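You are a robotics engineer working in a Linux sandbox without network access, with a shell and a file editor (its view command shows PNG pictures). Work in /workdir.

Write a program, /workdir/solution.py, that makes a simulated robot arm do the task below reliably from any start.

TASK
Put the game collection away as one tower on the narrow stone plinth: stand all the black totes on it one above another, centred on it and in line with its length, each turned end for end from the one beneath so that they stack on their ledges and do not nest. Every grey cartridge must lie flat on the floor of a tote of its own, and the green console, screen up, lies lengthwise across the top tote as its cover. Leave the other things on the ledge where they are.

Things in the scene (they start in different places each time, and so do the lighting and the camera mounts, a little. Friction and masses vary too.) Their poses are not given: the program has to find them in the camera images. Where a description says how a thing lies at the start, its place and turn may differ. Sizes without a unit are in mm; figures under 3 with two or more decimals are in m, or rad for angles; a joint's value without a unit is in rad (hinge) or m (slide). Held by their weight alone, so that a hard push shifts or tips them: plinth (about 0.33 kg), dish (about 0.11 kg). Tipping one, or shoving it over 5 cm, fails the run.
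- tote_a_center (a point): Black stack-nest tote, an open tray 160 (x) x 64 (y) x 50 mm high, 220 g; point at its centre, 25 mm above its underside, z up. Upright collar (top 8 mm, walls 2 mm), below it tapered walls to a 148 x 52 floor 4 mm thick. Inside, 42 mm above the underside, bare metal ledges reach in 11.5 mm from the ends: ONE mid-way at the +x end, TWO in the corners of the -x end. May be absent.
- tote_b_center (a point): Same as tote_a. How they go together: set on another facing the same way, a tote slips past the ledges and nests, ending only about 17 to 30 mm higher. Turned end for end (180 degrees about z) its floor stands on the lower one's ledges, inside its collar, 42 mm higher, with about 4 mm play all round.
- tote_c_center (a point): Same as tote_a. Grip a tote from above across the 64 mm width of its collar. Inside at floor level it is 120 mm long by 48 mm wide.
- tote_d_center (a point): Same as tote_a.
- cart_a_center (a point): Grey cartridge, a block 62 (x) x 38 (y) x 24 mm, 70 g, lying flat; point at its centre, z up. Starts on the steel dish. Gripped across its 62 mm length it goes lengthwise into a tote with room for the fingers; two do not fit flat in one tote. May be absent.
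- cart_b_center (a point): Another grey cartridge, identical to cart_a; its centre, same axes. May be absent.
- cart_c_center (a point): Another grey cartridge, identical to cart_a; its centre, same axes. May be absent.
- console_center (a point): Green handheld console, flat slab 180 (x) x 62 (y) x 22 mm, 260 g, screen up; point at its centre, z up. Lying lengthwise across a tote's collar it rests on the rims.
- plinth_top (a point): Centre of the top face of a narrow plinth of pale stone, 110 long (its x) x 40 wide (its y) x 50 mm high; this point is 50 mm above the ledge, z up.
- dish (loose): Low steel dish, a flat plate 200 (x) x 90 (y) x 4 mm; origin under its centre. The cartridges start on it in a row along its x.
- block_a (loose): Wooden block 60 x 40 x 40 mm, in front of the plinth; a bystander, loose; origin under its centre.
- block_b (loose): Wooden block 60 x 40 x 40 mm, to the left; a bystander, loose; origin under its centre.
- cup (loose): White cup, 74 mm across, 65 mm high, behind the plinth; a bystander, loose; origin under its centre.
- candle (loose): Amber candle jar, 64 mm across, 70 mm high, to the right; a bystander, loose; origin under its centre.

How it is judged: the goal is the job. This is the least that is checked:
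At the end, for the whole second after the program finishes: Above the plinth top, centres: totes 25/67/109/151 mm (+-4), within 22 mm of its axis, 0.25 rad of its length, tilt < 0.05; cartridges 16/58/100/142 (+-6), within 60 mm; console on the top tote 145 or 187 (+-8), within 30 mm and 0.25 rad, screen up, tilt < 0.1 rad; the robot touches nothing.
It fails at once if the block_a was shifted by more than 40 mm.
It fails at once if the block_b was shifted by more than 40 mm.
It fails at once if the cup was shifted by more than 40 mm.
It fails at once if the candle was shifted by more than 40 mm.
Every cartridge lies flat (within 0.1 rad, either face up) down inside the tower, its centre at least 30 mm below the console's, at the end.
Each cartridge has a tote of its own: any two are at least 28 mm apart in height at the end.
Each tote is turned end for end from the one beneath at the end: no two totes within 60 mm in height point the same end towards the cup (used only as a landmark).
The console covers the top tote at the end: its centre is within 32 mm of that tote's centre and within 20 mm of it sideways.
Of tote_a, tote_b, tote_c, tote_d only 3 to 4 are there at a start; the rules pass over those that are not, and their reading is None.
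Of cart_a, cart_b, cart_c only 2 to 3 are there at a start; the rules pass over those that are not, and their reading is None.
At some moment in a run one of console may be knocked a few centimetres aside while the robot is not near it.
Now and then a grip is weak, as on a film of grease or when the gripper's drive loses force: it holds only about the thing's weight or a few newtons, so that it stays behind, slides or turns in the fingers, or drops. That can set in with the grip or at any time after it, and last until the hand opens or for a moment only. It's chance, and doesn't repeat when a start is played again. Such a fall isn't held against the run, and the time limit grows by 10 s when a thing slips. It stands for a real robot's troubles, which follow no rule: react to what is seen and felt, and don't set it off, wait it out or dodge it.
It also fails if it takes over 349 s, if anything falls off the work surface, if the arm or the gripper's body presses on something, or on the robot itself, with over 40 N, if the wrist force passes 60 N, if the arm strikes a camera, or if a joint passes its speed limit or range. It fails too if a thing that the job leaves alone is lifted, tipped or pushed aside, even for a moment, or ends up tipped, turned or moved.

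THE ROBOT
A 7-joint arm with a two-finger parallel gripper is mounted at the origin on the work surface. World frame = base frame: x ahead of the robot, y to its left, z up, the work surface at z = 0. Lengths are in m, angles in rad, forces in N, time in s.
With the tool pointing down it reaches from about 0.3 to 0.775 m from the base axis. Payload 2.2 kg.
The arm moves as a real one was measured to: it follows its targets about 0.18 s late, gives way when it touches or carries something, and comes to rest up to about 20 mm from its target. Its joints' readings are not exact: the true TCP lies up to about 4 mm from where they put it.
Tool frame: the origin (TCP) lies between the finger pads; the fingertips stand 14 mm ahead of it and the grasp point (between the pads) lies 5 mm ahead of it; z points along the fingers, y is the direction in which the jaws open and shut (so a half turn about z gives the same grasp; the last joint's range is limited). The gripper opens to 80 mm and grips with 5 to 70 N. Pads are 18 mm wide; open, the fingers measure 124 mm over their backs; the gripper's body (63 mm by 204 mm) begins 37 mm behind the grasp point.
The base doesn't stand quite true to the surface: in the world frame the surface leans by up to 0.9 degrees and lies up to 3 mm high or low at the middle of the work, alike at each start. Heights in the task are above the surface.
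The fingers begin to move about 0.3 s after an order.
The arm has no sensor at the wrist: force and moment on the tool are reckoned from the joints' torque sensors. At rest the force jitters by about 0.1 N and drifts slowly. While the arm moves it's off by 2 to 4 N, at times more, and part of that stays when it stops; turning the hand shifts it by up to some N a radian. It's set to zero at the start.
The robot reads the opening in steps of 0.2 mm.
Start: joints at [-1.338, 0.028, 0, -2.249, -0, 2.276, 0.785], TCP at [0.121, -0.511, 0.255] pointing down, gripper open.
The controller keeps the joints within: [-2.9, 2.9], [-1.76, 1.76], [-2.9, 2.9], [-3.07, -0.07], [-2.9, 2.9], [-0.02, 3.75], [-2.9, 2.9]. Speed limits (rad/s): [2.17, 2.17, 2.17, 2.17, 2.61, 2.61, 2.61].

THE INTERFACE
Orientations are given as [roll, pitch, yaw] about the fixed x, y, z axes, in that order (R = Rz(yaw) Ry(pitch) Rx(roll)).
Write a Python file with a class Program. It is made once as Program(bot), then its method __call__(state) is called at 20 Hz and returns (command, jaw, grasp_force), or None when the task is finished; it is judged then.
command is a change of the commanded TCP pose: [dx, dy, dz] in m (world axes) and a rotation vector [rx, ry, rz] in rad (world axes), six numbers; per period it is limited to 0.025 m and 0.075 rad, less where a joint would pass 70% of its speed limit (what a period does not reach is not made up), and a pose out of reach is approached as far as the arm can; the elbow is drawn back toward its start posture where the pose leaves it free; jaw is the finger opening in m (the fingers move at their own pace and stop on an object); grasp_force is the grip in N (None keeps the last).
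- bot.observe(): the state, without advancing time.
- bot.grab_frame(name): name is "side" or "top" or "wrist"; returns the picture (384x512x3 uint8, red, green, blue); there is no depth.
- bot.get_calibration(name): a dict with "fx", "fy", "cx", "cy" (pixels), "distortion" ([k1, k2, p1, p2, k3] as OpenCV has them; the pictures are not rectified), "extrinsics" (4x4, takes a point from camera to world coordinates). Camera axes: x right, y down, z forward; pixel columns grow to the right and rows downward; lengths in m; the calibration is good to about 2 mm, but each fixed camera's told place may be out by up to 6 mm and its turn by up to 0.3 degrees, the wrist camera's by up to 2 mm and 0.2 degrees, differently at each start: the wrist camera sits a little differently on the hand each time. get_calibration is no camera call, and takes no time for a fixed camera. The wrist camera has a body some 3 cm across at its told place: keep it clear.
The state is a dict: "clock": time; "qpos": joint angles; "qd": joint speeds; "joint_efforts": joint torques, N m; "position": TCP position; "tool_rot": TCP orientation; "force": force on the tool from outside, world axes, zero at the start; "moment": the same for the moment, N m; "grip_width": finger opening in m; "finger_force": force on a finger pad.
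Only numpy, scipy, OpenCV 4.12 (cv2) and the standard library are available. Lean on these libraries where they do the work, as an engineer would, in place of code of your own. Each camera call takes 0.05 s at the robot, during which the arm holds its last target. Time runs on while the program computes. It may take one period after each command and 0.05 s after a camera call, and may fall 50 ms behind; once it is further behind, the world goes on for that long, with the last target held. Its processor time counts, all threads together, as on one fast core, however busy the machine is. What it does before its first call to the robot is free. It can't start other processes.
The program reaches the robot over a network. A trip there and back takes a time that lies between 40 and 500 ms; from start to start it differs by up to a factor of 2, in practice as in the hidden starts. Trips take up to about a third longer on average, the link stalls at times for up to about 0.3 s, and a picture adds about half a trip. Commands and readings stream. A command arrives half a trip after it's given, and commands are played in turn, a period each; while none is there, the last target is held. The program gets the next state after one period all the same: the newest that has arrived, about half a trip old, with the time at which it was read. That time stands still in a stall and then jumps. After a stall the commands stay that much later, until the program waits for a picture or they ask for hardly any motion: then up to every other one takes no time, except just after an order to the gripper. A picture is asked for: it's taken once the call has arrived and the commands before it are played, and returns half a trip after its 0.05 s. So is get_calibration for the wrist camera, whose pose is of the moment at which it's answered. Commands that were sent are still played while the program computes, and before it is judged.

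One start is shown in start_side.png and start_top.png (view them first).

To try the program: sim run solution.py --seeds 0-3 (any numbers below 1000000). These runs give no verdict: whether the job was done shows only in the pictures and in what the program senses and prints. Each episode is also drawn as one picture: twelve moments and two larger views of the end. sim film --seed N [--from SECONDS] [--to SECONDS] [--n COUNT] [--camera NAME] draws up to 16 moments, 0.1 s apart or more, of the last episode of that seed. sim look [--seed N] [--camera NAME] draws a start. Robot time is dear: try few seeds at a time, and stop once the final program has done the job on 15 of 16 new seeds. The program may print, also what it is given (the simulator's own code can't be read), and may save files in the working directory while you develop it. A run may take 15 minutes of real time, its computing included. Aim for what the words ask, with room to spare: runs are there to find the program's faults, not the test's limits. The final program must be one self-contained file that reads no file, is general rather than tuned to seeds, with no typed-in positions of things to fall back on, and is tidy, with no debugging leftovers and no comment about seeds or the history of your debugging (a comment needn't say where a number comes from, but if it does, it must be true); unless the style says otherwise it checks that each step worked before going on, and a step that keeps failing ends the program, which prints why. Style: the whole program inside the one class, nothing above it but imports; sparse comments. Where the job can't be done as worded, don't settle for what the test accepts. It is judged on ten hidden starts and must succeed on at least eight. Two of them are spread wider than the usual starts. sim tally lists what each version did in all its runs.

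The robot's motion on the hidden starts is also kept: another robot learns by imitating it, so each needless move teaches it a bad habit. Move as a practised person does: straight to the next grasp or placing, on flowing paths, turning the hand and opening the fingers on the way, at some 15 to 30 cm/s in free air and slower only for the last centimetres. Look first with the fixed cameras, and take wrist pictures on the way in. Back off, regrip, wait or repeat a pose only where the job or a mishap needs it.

View /workdir/start_side.png

View /workdir/start_top.png

```bash
cd /workdir; ls -la; sim --help; nproc; python3 -c "import cv2,scipy,numpy;print(cv2.__version__,scipy.__version__,numpy.__version__)"
```

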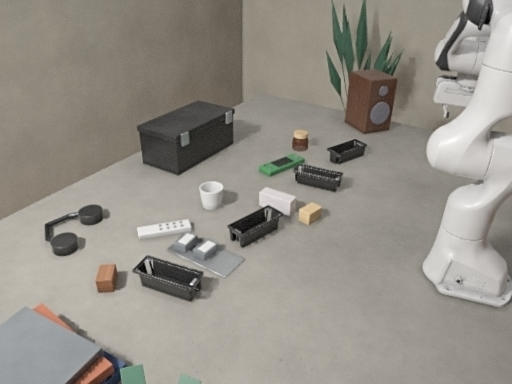

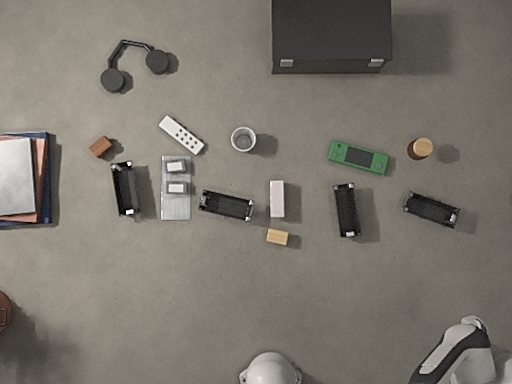

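```text
total 516
drwxr-xr-x  3 agent agent   4096 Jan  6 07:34 .
drwxr-xr-x 23 root  root    4096 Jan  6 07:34 ..
drwxr-xr-x  2 agent agent   4096 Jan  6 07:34 pics
-rw-r--r--  1 agent agent 250697 Jan  1  1970 start_side.png
-rw-r--r--  1 agent agent 260770 Jan  1  1970 start_top.png
usage: sim [-h] {run,look,film,tally} ...

positional arguments:
  {run,look,film,tally}

options:
  -h, --help            show this help message and exit
4
4.12.0 1.16.1 2.3.5
```

```bash
cd /workdir; for c in run look film tally; do sim $c --help; done; sim look --seed 1; sim look --seed 2 --camera wrist; ls pics
```

```bash
cd /workdir; python3 -c "
import cv2
a=cv2.imread('start_top.png');b=cv2.imread('start_side.png')
print(a.shape)
cv2.imwrite('/tmp/a.png',np.vstack([cv2.resize(a[110:270,70:480],None,fx=4,fy=4,interpolation=cv2.INTER_CUBIC),cv2.resize(b[120:310,20:430],None,fx=4,fy=4,interpolation=cv2.INTER_CUBIC)])) if (np:=__import__('numpy')) else 0"
```

View /tmp/a.png

```text
usage: sim run [-h] [--seeds SEEDS] [--film] program

positional arguments:
  program

options:
  -h, --help     show this help message and exit
  --seeds SEEDS
  --film
usage: sim look [-h] [--seed SEED] [--camera CAMERA]

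options:
  -h, --help       show this help message and exit
  --seed SEED
  --camera CAMERA
usage: sim film [-h] [--seed SEED] [--from START] [--to STOP] [--n N]
                [--camera CAMERA]

options:
  -h, --help       show this help message and exit
  --seed SEED
  --from START
  --to STOP
  --n N
  --camera CAMERA
usage: sim tally [-h] [program]

positional arguments:
  program

options:
  -h, --help  show this help message and exit
picture: /workdir/pics/look_1.png
picture: /workdir/pics/look_2.png
look_1.png
look_2.png
```

```text
(384, 512, 3)
```

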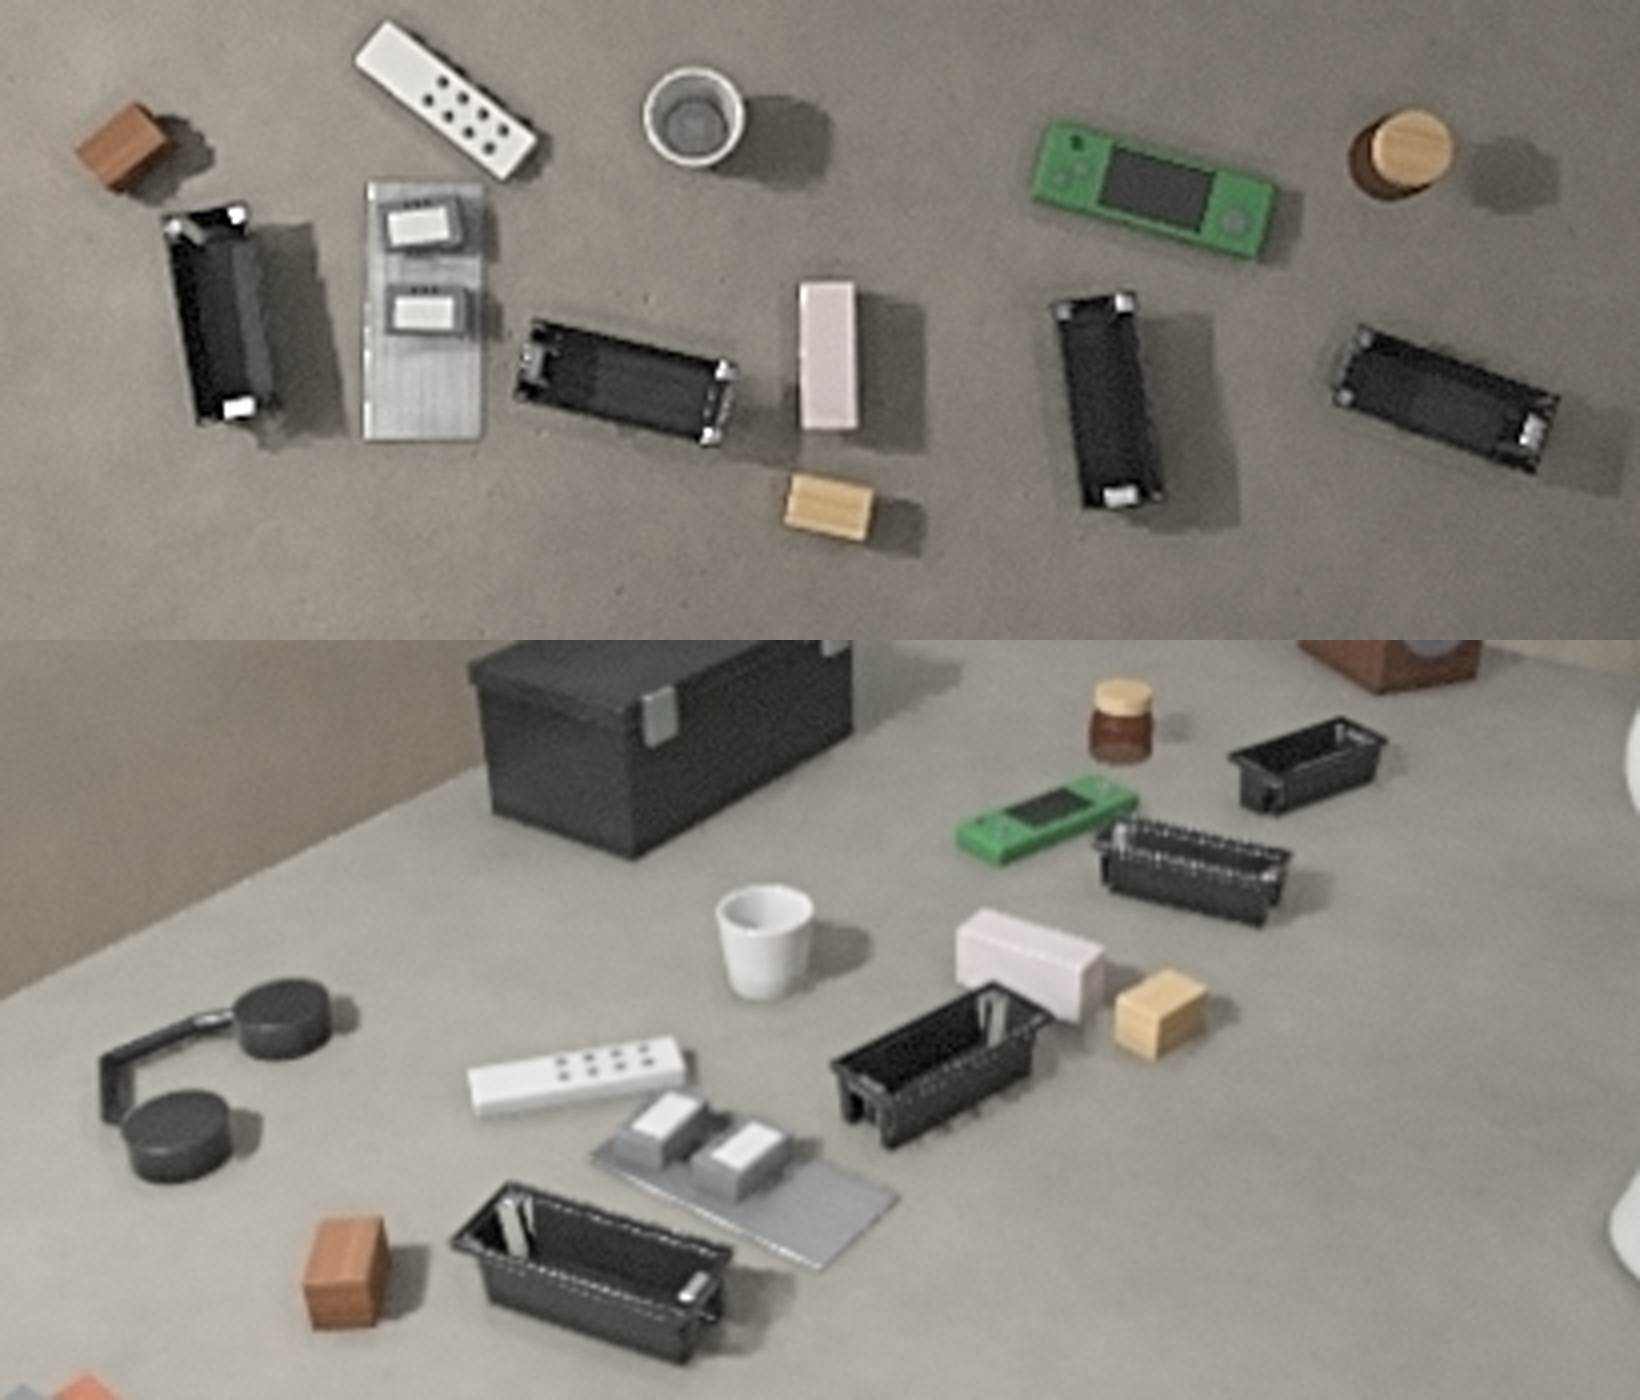

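View /workdir/pics/look_1.png

View /workdir/pics/look_2.png

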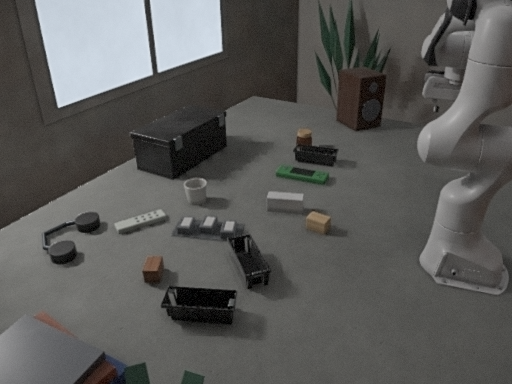

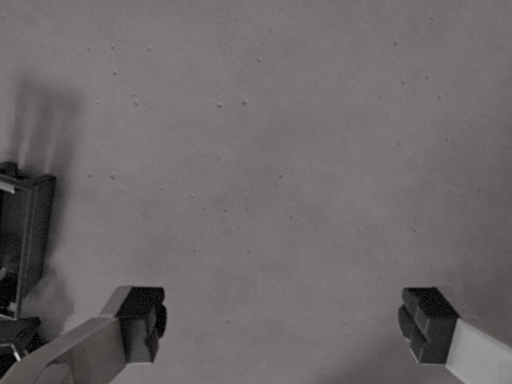

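```bash
cd /workdir; mkdir -p data; cat > snap.py <<'E'
import numpy as np, pickle, time, os
class Program:
    def __init__(s, bot):
        s.bot=bot
    def __call__(s, st):
        d={'state':st}
        for n in ('top','side','wrist'):
            t=s.bot.observe()['clock']
            d[n]=s.bot.grab_frame(n); d[n+'_cal']=s.bot.get_calibration(n)
            print(n,t,s.bot.observe()['clock'])
        k=len([f for f in os.listdir('data') if f.startswith('snap')])
        pickle.dump(d,open('data/snap_%d_%d.pkl'%(time.time()*1000,os.getpid()),'wb'))
        np.set_printoptions(precision=4,suppress=True)
        print(st); print({n:d[n+'_cal'] for n in ('top','side','wrist')})
        return None
E
time sim run snap.py --seeds 0-1; ls data pics
```

```text
seed 0: ran (2.25 s)
  peaks (forces smoothed over 0.04 s; joint_speed as a share of its limit): {'wrist_N': 0.04, 'joint_speed': 0.0}
  printed:
    top 0.0 0.1833
    side 0.1833 0.4667
    wrist 0.4667 0.8667
    {'clock': 0.0, 'qpos': array([-1.3381,  0.0276,  0.0001, -2.2527, -0.    ,  2.2766,  0.7854]), 'qd': array([-0.0024, -0.0008, -0.0021,  0.0002,  0.001 ,  0.0037,  0.0002]), 'joint_efforts': array([  0.1771, -29.4998,   0.201 ,  21.4511,   0.4729,   2.4305,
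             0.0298]), 'position': array([ 0.1208, -0.5094,  0.2532]), 'tool_rot': array([-3.1416,  0.0036, -1.338 ]), 'force': array([0., 0., 0.]), 'moment': array([-0.0024, -0.0016, -0.0037]), 'finger_force': 0.0, 'grip_width': 0.08058499999999999}
    {'top': {'fx': 516.8018926936787, 'fy': 516.8018926936787, 'cx': 259.8561836045216, 'cy': 194.11912628085565, 'distortion': array([0.0008, 0.    , 0.    , 0.    , 0.    ]), 'extrinsics': array([[-0.0073, -0.9963,  0.0853,  0.4401],
           [-1.    ,  0.0069, -0.0059,  0.0299],
           [ 0.0053, -0.0853, -0.9963,  1.6055],
           [ 0.    ,  0.    ,  0.    ,  1.    ]])}, 'side': {'fx': 437.58651324782414, 'fy': 437.58651324782414, 'cx': 252.60235013158558, 'cy': 195.09503390606866, 'distortion': array([-0.1037,  0.    ,  0.    ,  0.    ,  0.    ]), 'extrinsics': array([[-0.8421, -0.282 ,  0.4598, -0.0314],
           [-0.5389,  0.4045, -0.7389,  0.9928],
           [ 0.0224, -0.87  , -0.4925,  0.7053],
           [ 0.    ,  0.    ,  0.    ,  1.    ]])}, 'wrist': {'fx': 325.96306044827503, 'fy': 325.96306044827503, 'cx': 257.0577812961485, 'cy': 189.03257644572142, 'distortion': array([-0.0057,  0.    ,  0.    ,  0.    ,  0.    ]), 'extrinsics': array([[-0.9732, -0.217 , -0.0767,  0.1466],
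           [-0.2301,  0.9155,  0.3301, -0.5782],
           [-0.0014,  0.3388, -0.9408,  0.3309],
           [ 0.    ,  0.    ,  0.    ,  1.    ]])}}
seed 1: ran (2.76 s)
  peaks (forces smoothed over 0.04 s; joint_speed as a share of its limit): {'wrist_N': 0.06, 'joint_speed': 0.0}
  printed:
    top 0.0 0.275
    side 0.275 0.6833
    wrist 0.6833 1.3583
    {'clock': 0.0, 'qpos': array([-1.3381,  0.0276,  0.0001, -2.2527,  0.    ,  2.2766,  0.7854]), 'qd': array([-0.0021,  0.0001,  0.0025,  0.0022,  0.0013,  0.0019,  0.0009]), 'joint_efforts': array([  0.1777, -29.4956,   0.203 ,  21.456 ,   0.4766,   2.4321,
             0.0297]), 'position': array([ 0.1208, -0.5094,  0.2531]), 'tool_rot': array([-3.1416,  0.0036, -1.338 ]), 'force': array([0., 0., 0.]), 'moment': array([ 0.0036, -0.0083,  0.0024]), 'finger_force': 0.0, 'grip_width': 0.08058499999999999}
    {'top': {'fx': 516.8018926936787, 'fy': 516.8018926936787, 'cx': 259.8561836045216, 'cy': 194.11912628085565, 'distortion': array([0.0008, 0.    , 0.    , 0.    , 0.    ]), 'extrinsics': array([[-0.0205, -0.9956,  0.0912,  0.4218],
           [-0.9998,  0.0202, -0.0035,  0.0402],
           [ 0.0016, -0.0912, -0.9958,  1.6273],
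           [ 0.    ,  0.    ,  0.    ,  1.    ]])}, 'side': {'fx': 437.58651324782414, 'fy': 437.58651324782414, 'cx': 252.60235013158558, 'cy': 195.09503390606866, 'distortion': array([-0.1037,  0.    ,  0.    ,  0.    ,  0.    ]), 'extrinsics': array([[-0.8546, -0.2494,  0.4555, -0.0321],
           [-0.5191,  0.4314, -0.7378,  1.0076],
           [-0.0125, -0.867 , -0.4981,  0.7208],
           [ 0.    ,  0.    ,  0.    ,  1.    ]])}, 'wrist': {'fx': 325.96306044827503, 'fy': 325.96306044827503, 'cx': 257.0577812961485, 'cy': 189.03257644572142, 'distortion': array([-0.0057,  0.    ,  0.    ,  0.    ,  0.    ]), 'extrinsics': array([[-0.9732, -0.217 , -0.0767,  0.1466],
           [-0.2301,  0.9155,  0.3301, -0.5782],
           [-0.0014,  0.3388, -0.9408,  0.3309],
           [ 0.    ,  0.    ,  0.    ,  1.    ]])}}
2 run
data:
snap_1799220899963_1010.pkl
snap_1799220900241_1009.pkl

pics:
look_1.png
look_2.png

real	0m4.143s
user	0m0.027s
sys	0m0.000s
```

```bash
cd /workdir; rm data/*; sed -i '/print(/d' snap.py; for s in $(seq 0 23); do sim run snap.py --seeds $s >/dev/null; mv data/snap_* data/s$s.pkl; done; python3 -c "
import pickle,cv2,numpy as np
ims=[pickle.load(open(f'data/s{s}.pkl','rb'))['top'][70:300,:,::-1] for s in range(24)]
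for k in range(2):
  cv2.imwrite(f'/tmp/m{k}.png',np.vstack([np.hstack(ims[k*12+3*i:k*12+3*i+3]) for i in range(4)]))
"; ls pics
```

View /tmp/m0.png

View /tmp/m1.png

```text
look_1.png
look_2.png
```

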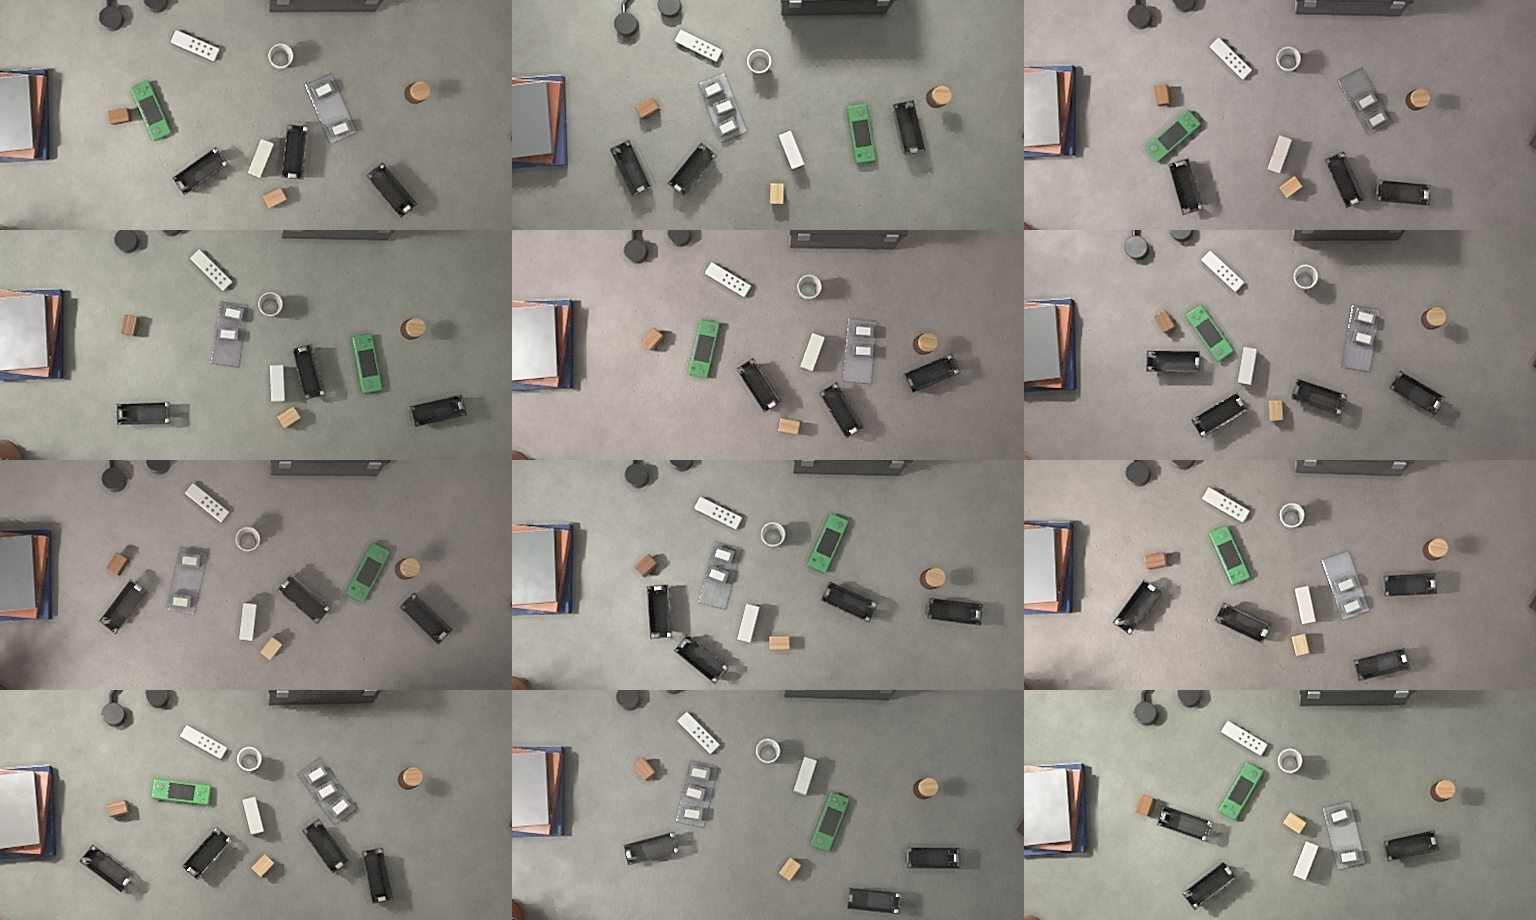

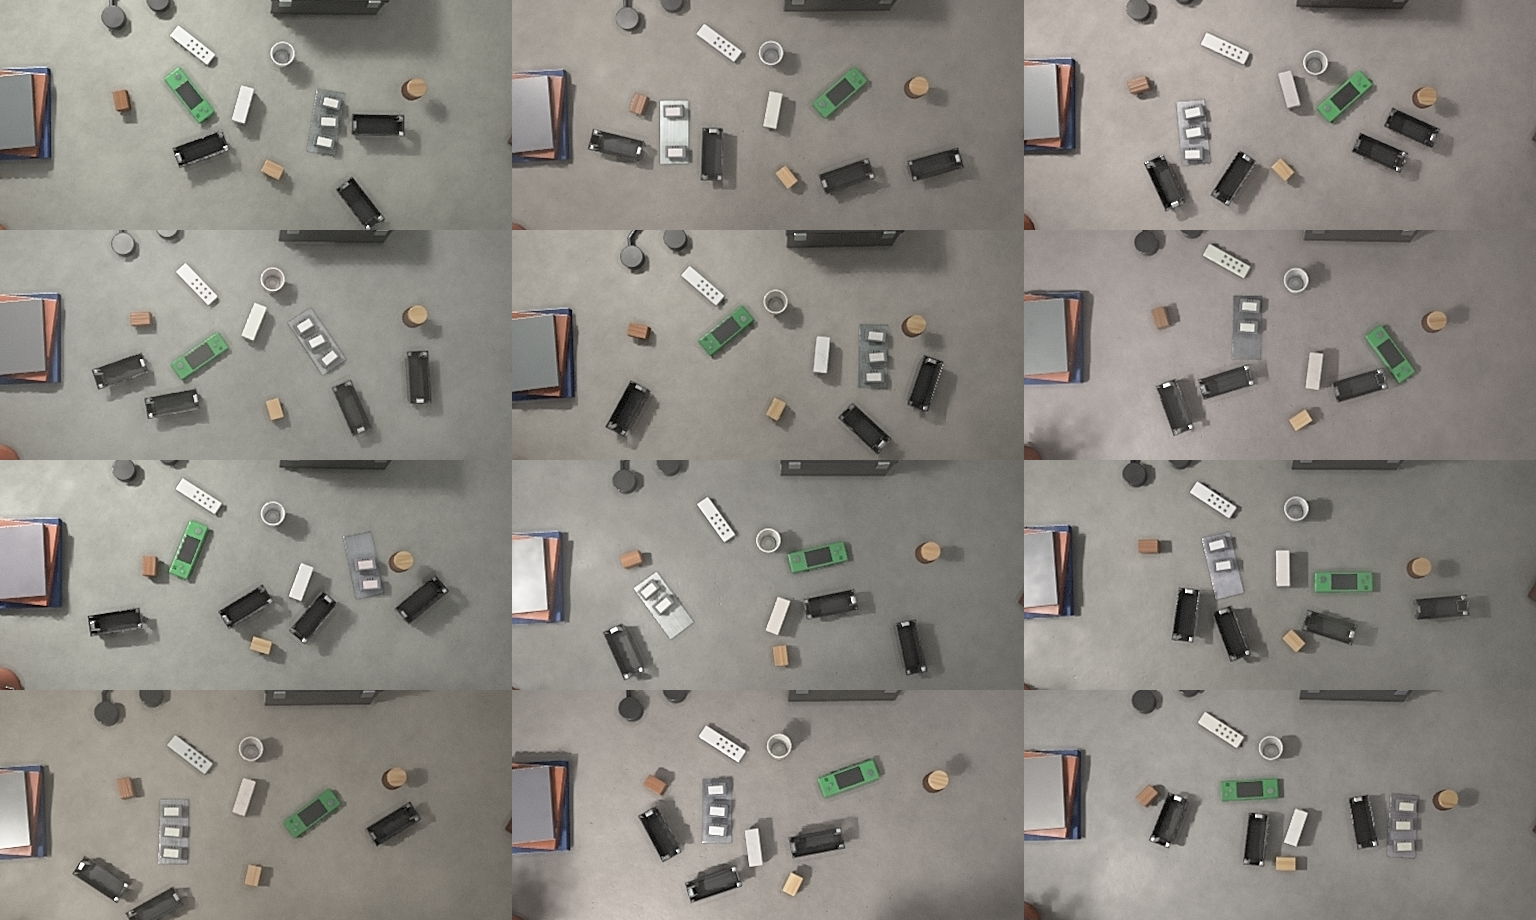

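```bash
cd /workdir; cat > probe.py <<'E'
import numpy as np, pickle
from scipy.spatial.transform import Rotation as Ro
class Program:
    def __init__(s, bot):
        s.bot=bot; s.g=s.run(); s.log=[]; s.pics=[]; s.jaw=.08
    def __call__(s, st):
        s.st=st
        c=next(s.g,None)
        if c is None:
            pickle.dump((s.log,s.pics),open('data/probe.pkl','wb')); return None
        s.p=s.p+c[:3]; s.yaw+=c[5]
        s.log.append((st,s.p.copy(),s.yaw))
        return c,s.jaw,30
    def go(s,p,yaw,T,hold=1.2):
        n=int(T*20); u=np.linspace(0,1,n+1); w=np.diff(10*u**3-15*u**4+6*u**5)
        d=np.r_[np.array(p)-s.p,0,0,yaw-s.yaw]
        for k in w: yield d*k
        for k in range(int(hold*20)): yield np.zeros(6)
    def pic(s):
        a=s.bot.observe(); im=s.bot.grab_frame('wrist'); b=s.bot.observe(); c=s.bot.get_calibration('wrist')
        s.pics.append((im,c,a,b))
    def run(s):
        s.p=np.array([.121,-.511,.255]); s.yaw=-1.338
        yield from s.go([.36,-.37,.17],.6,2); s.pic()
        yield from s.go([.36,-.37,.11],.6,1); s.pic()
        yield from s.go([.52,-.2,.15],-1.2,2); s.pic()
        yield from s.go([.45,.0,.16],-.3,2); s.pic()
        yield from s.go([.47,.0,.16],-.3,4,.5)
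        yield from s.go([.45,.0,.16],-.3,4,.5)
        yield from s.go([.45,.02,.16],-.3,3,.5)
        yield from s.go([.45,.0,.16],-.3,3,.5)
        yield from s.go([.45,.0,.11],-.3,1.5);s.pic()
        yield from s.go([.45,.0,.2],-.3,1)
        yield from s.go([.42,.2,.16],2.3,3);s.pic()
        s.jaw=.07
        yield from s.go([.58,.35,.15],.3,2.5);s.pic()
        s.jaw=.0
        yield from s.go([.58,.35,.2],.3,1);s.pic()
E
sim run probe.py --seeds 0; cat > /tmp/pl.py <<'E'
import pickle,numpy as np,cv2
import matplotlib; matplotlib.use('Agg'); import matplotlib.pyplot as plt
from scipy.spatial.transform import Rotation as Ro
log,pics=pickle.load(open('data/probe.pkl','rb'))
t=np.array([l[0]['clock'] for l in log]);P=np.array([l[0]['position'] for l in log]);C=np.array([l[1] for l in log])
E=np.array([(Ro.from_euler('xyz',l[0]['tool_rot'])*Ro.from_euler('xyz',[np.pi,0,l[2]]).inv()).as_rotvec() for l in log])
f,a=plt.subplots(4,1,figsize=(18,13))
a[0].plot(t,(P-C)*1e3);a[0].set_ylim(-25,25);a[1].plot(t,E);a[1].set_ylim(-.06,.06);a[2].plot(t,[l[0]['force'] for l in log]);a[3].plot(t,C);a[3].plot(t,P,':')
[x.grid() for x in a];plt.tight_layout();plt.savefig('/tmp/a.png')
cv2.imwrite('/tmp/b.png',np.vstack([np.hstack([p[0][...,::-1] for p in pics[i:i+4]]) for i in (0,4)]))
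E
python3 /tmp/pl.py
```

```text
seed 0: ran (47.69 s)
  peaks (forces smoothed over 0.04 s; joint_speed as a share of its limit): {'wrist_N': 0.91, 'joint_speed': 0.7}
seed 0 drawn, picture: /workdir/pics/film_27_0.png
1 run
Traceback (most recent call last):
  File "/tmp/pl.py", line 2, in <module>
    import matplotlib; matplotlib.use('Agg'); import matplotlib.pyplot as plt
    ^^^^^^^^^^^^^^^^^
ModuleNotFoundError: No module named 'matplotlib'
```

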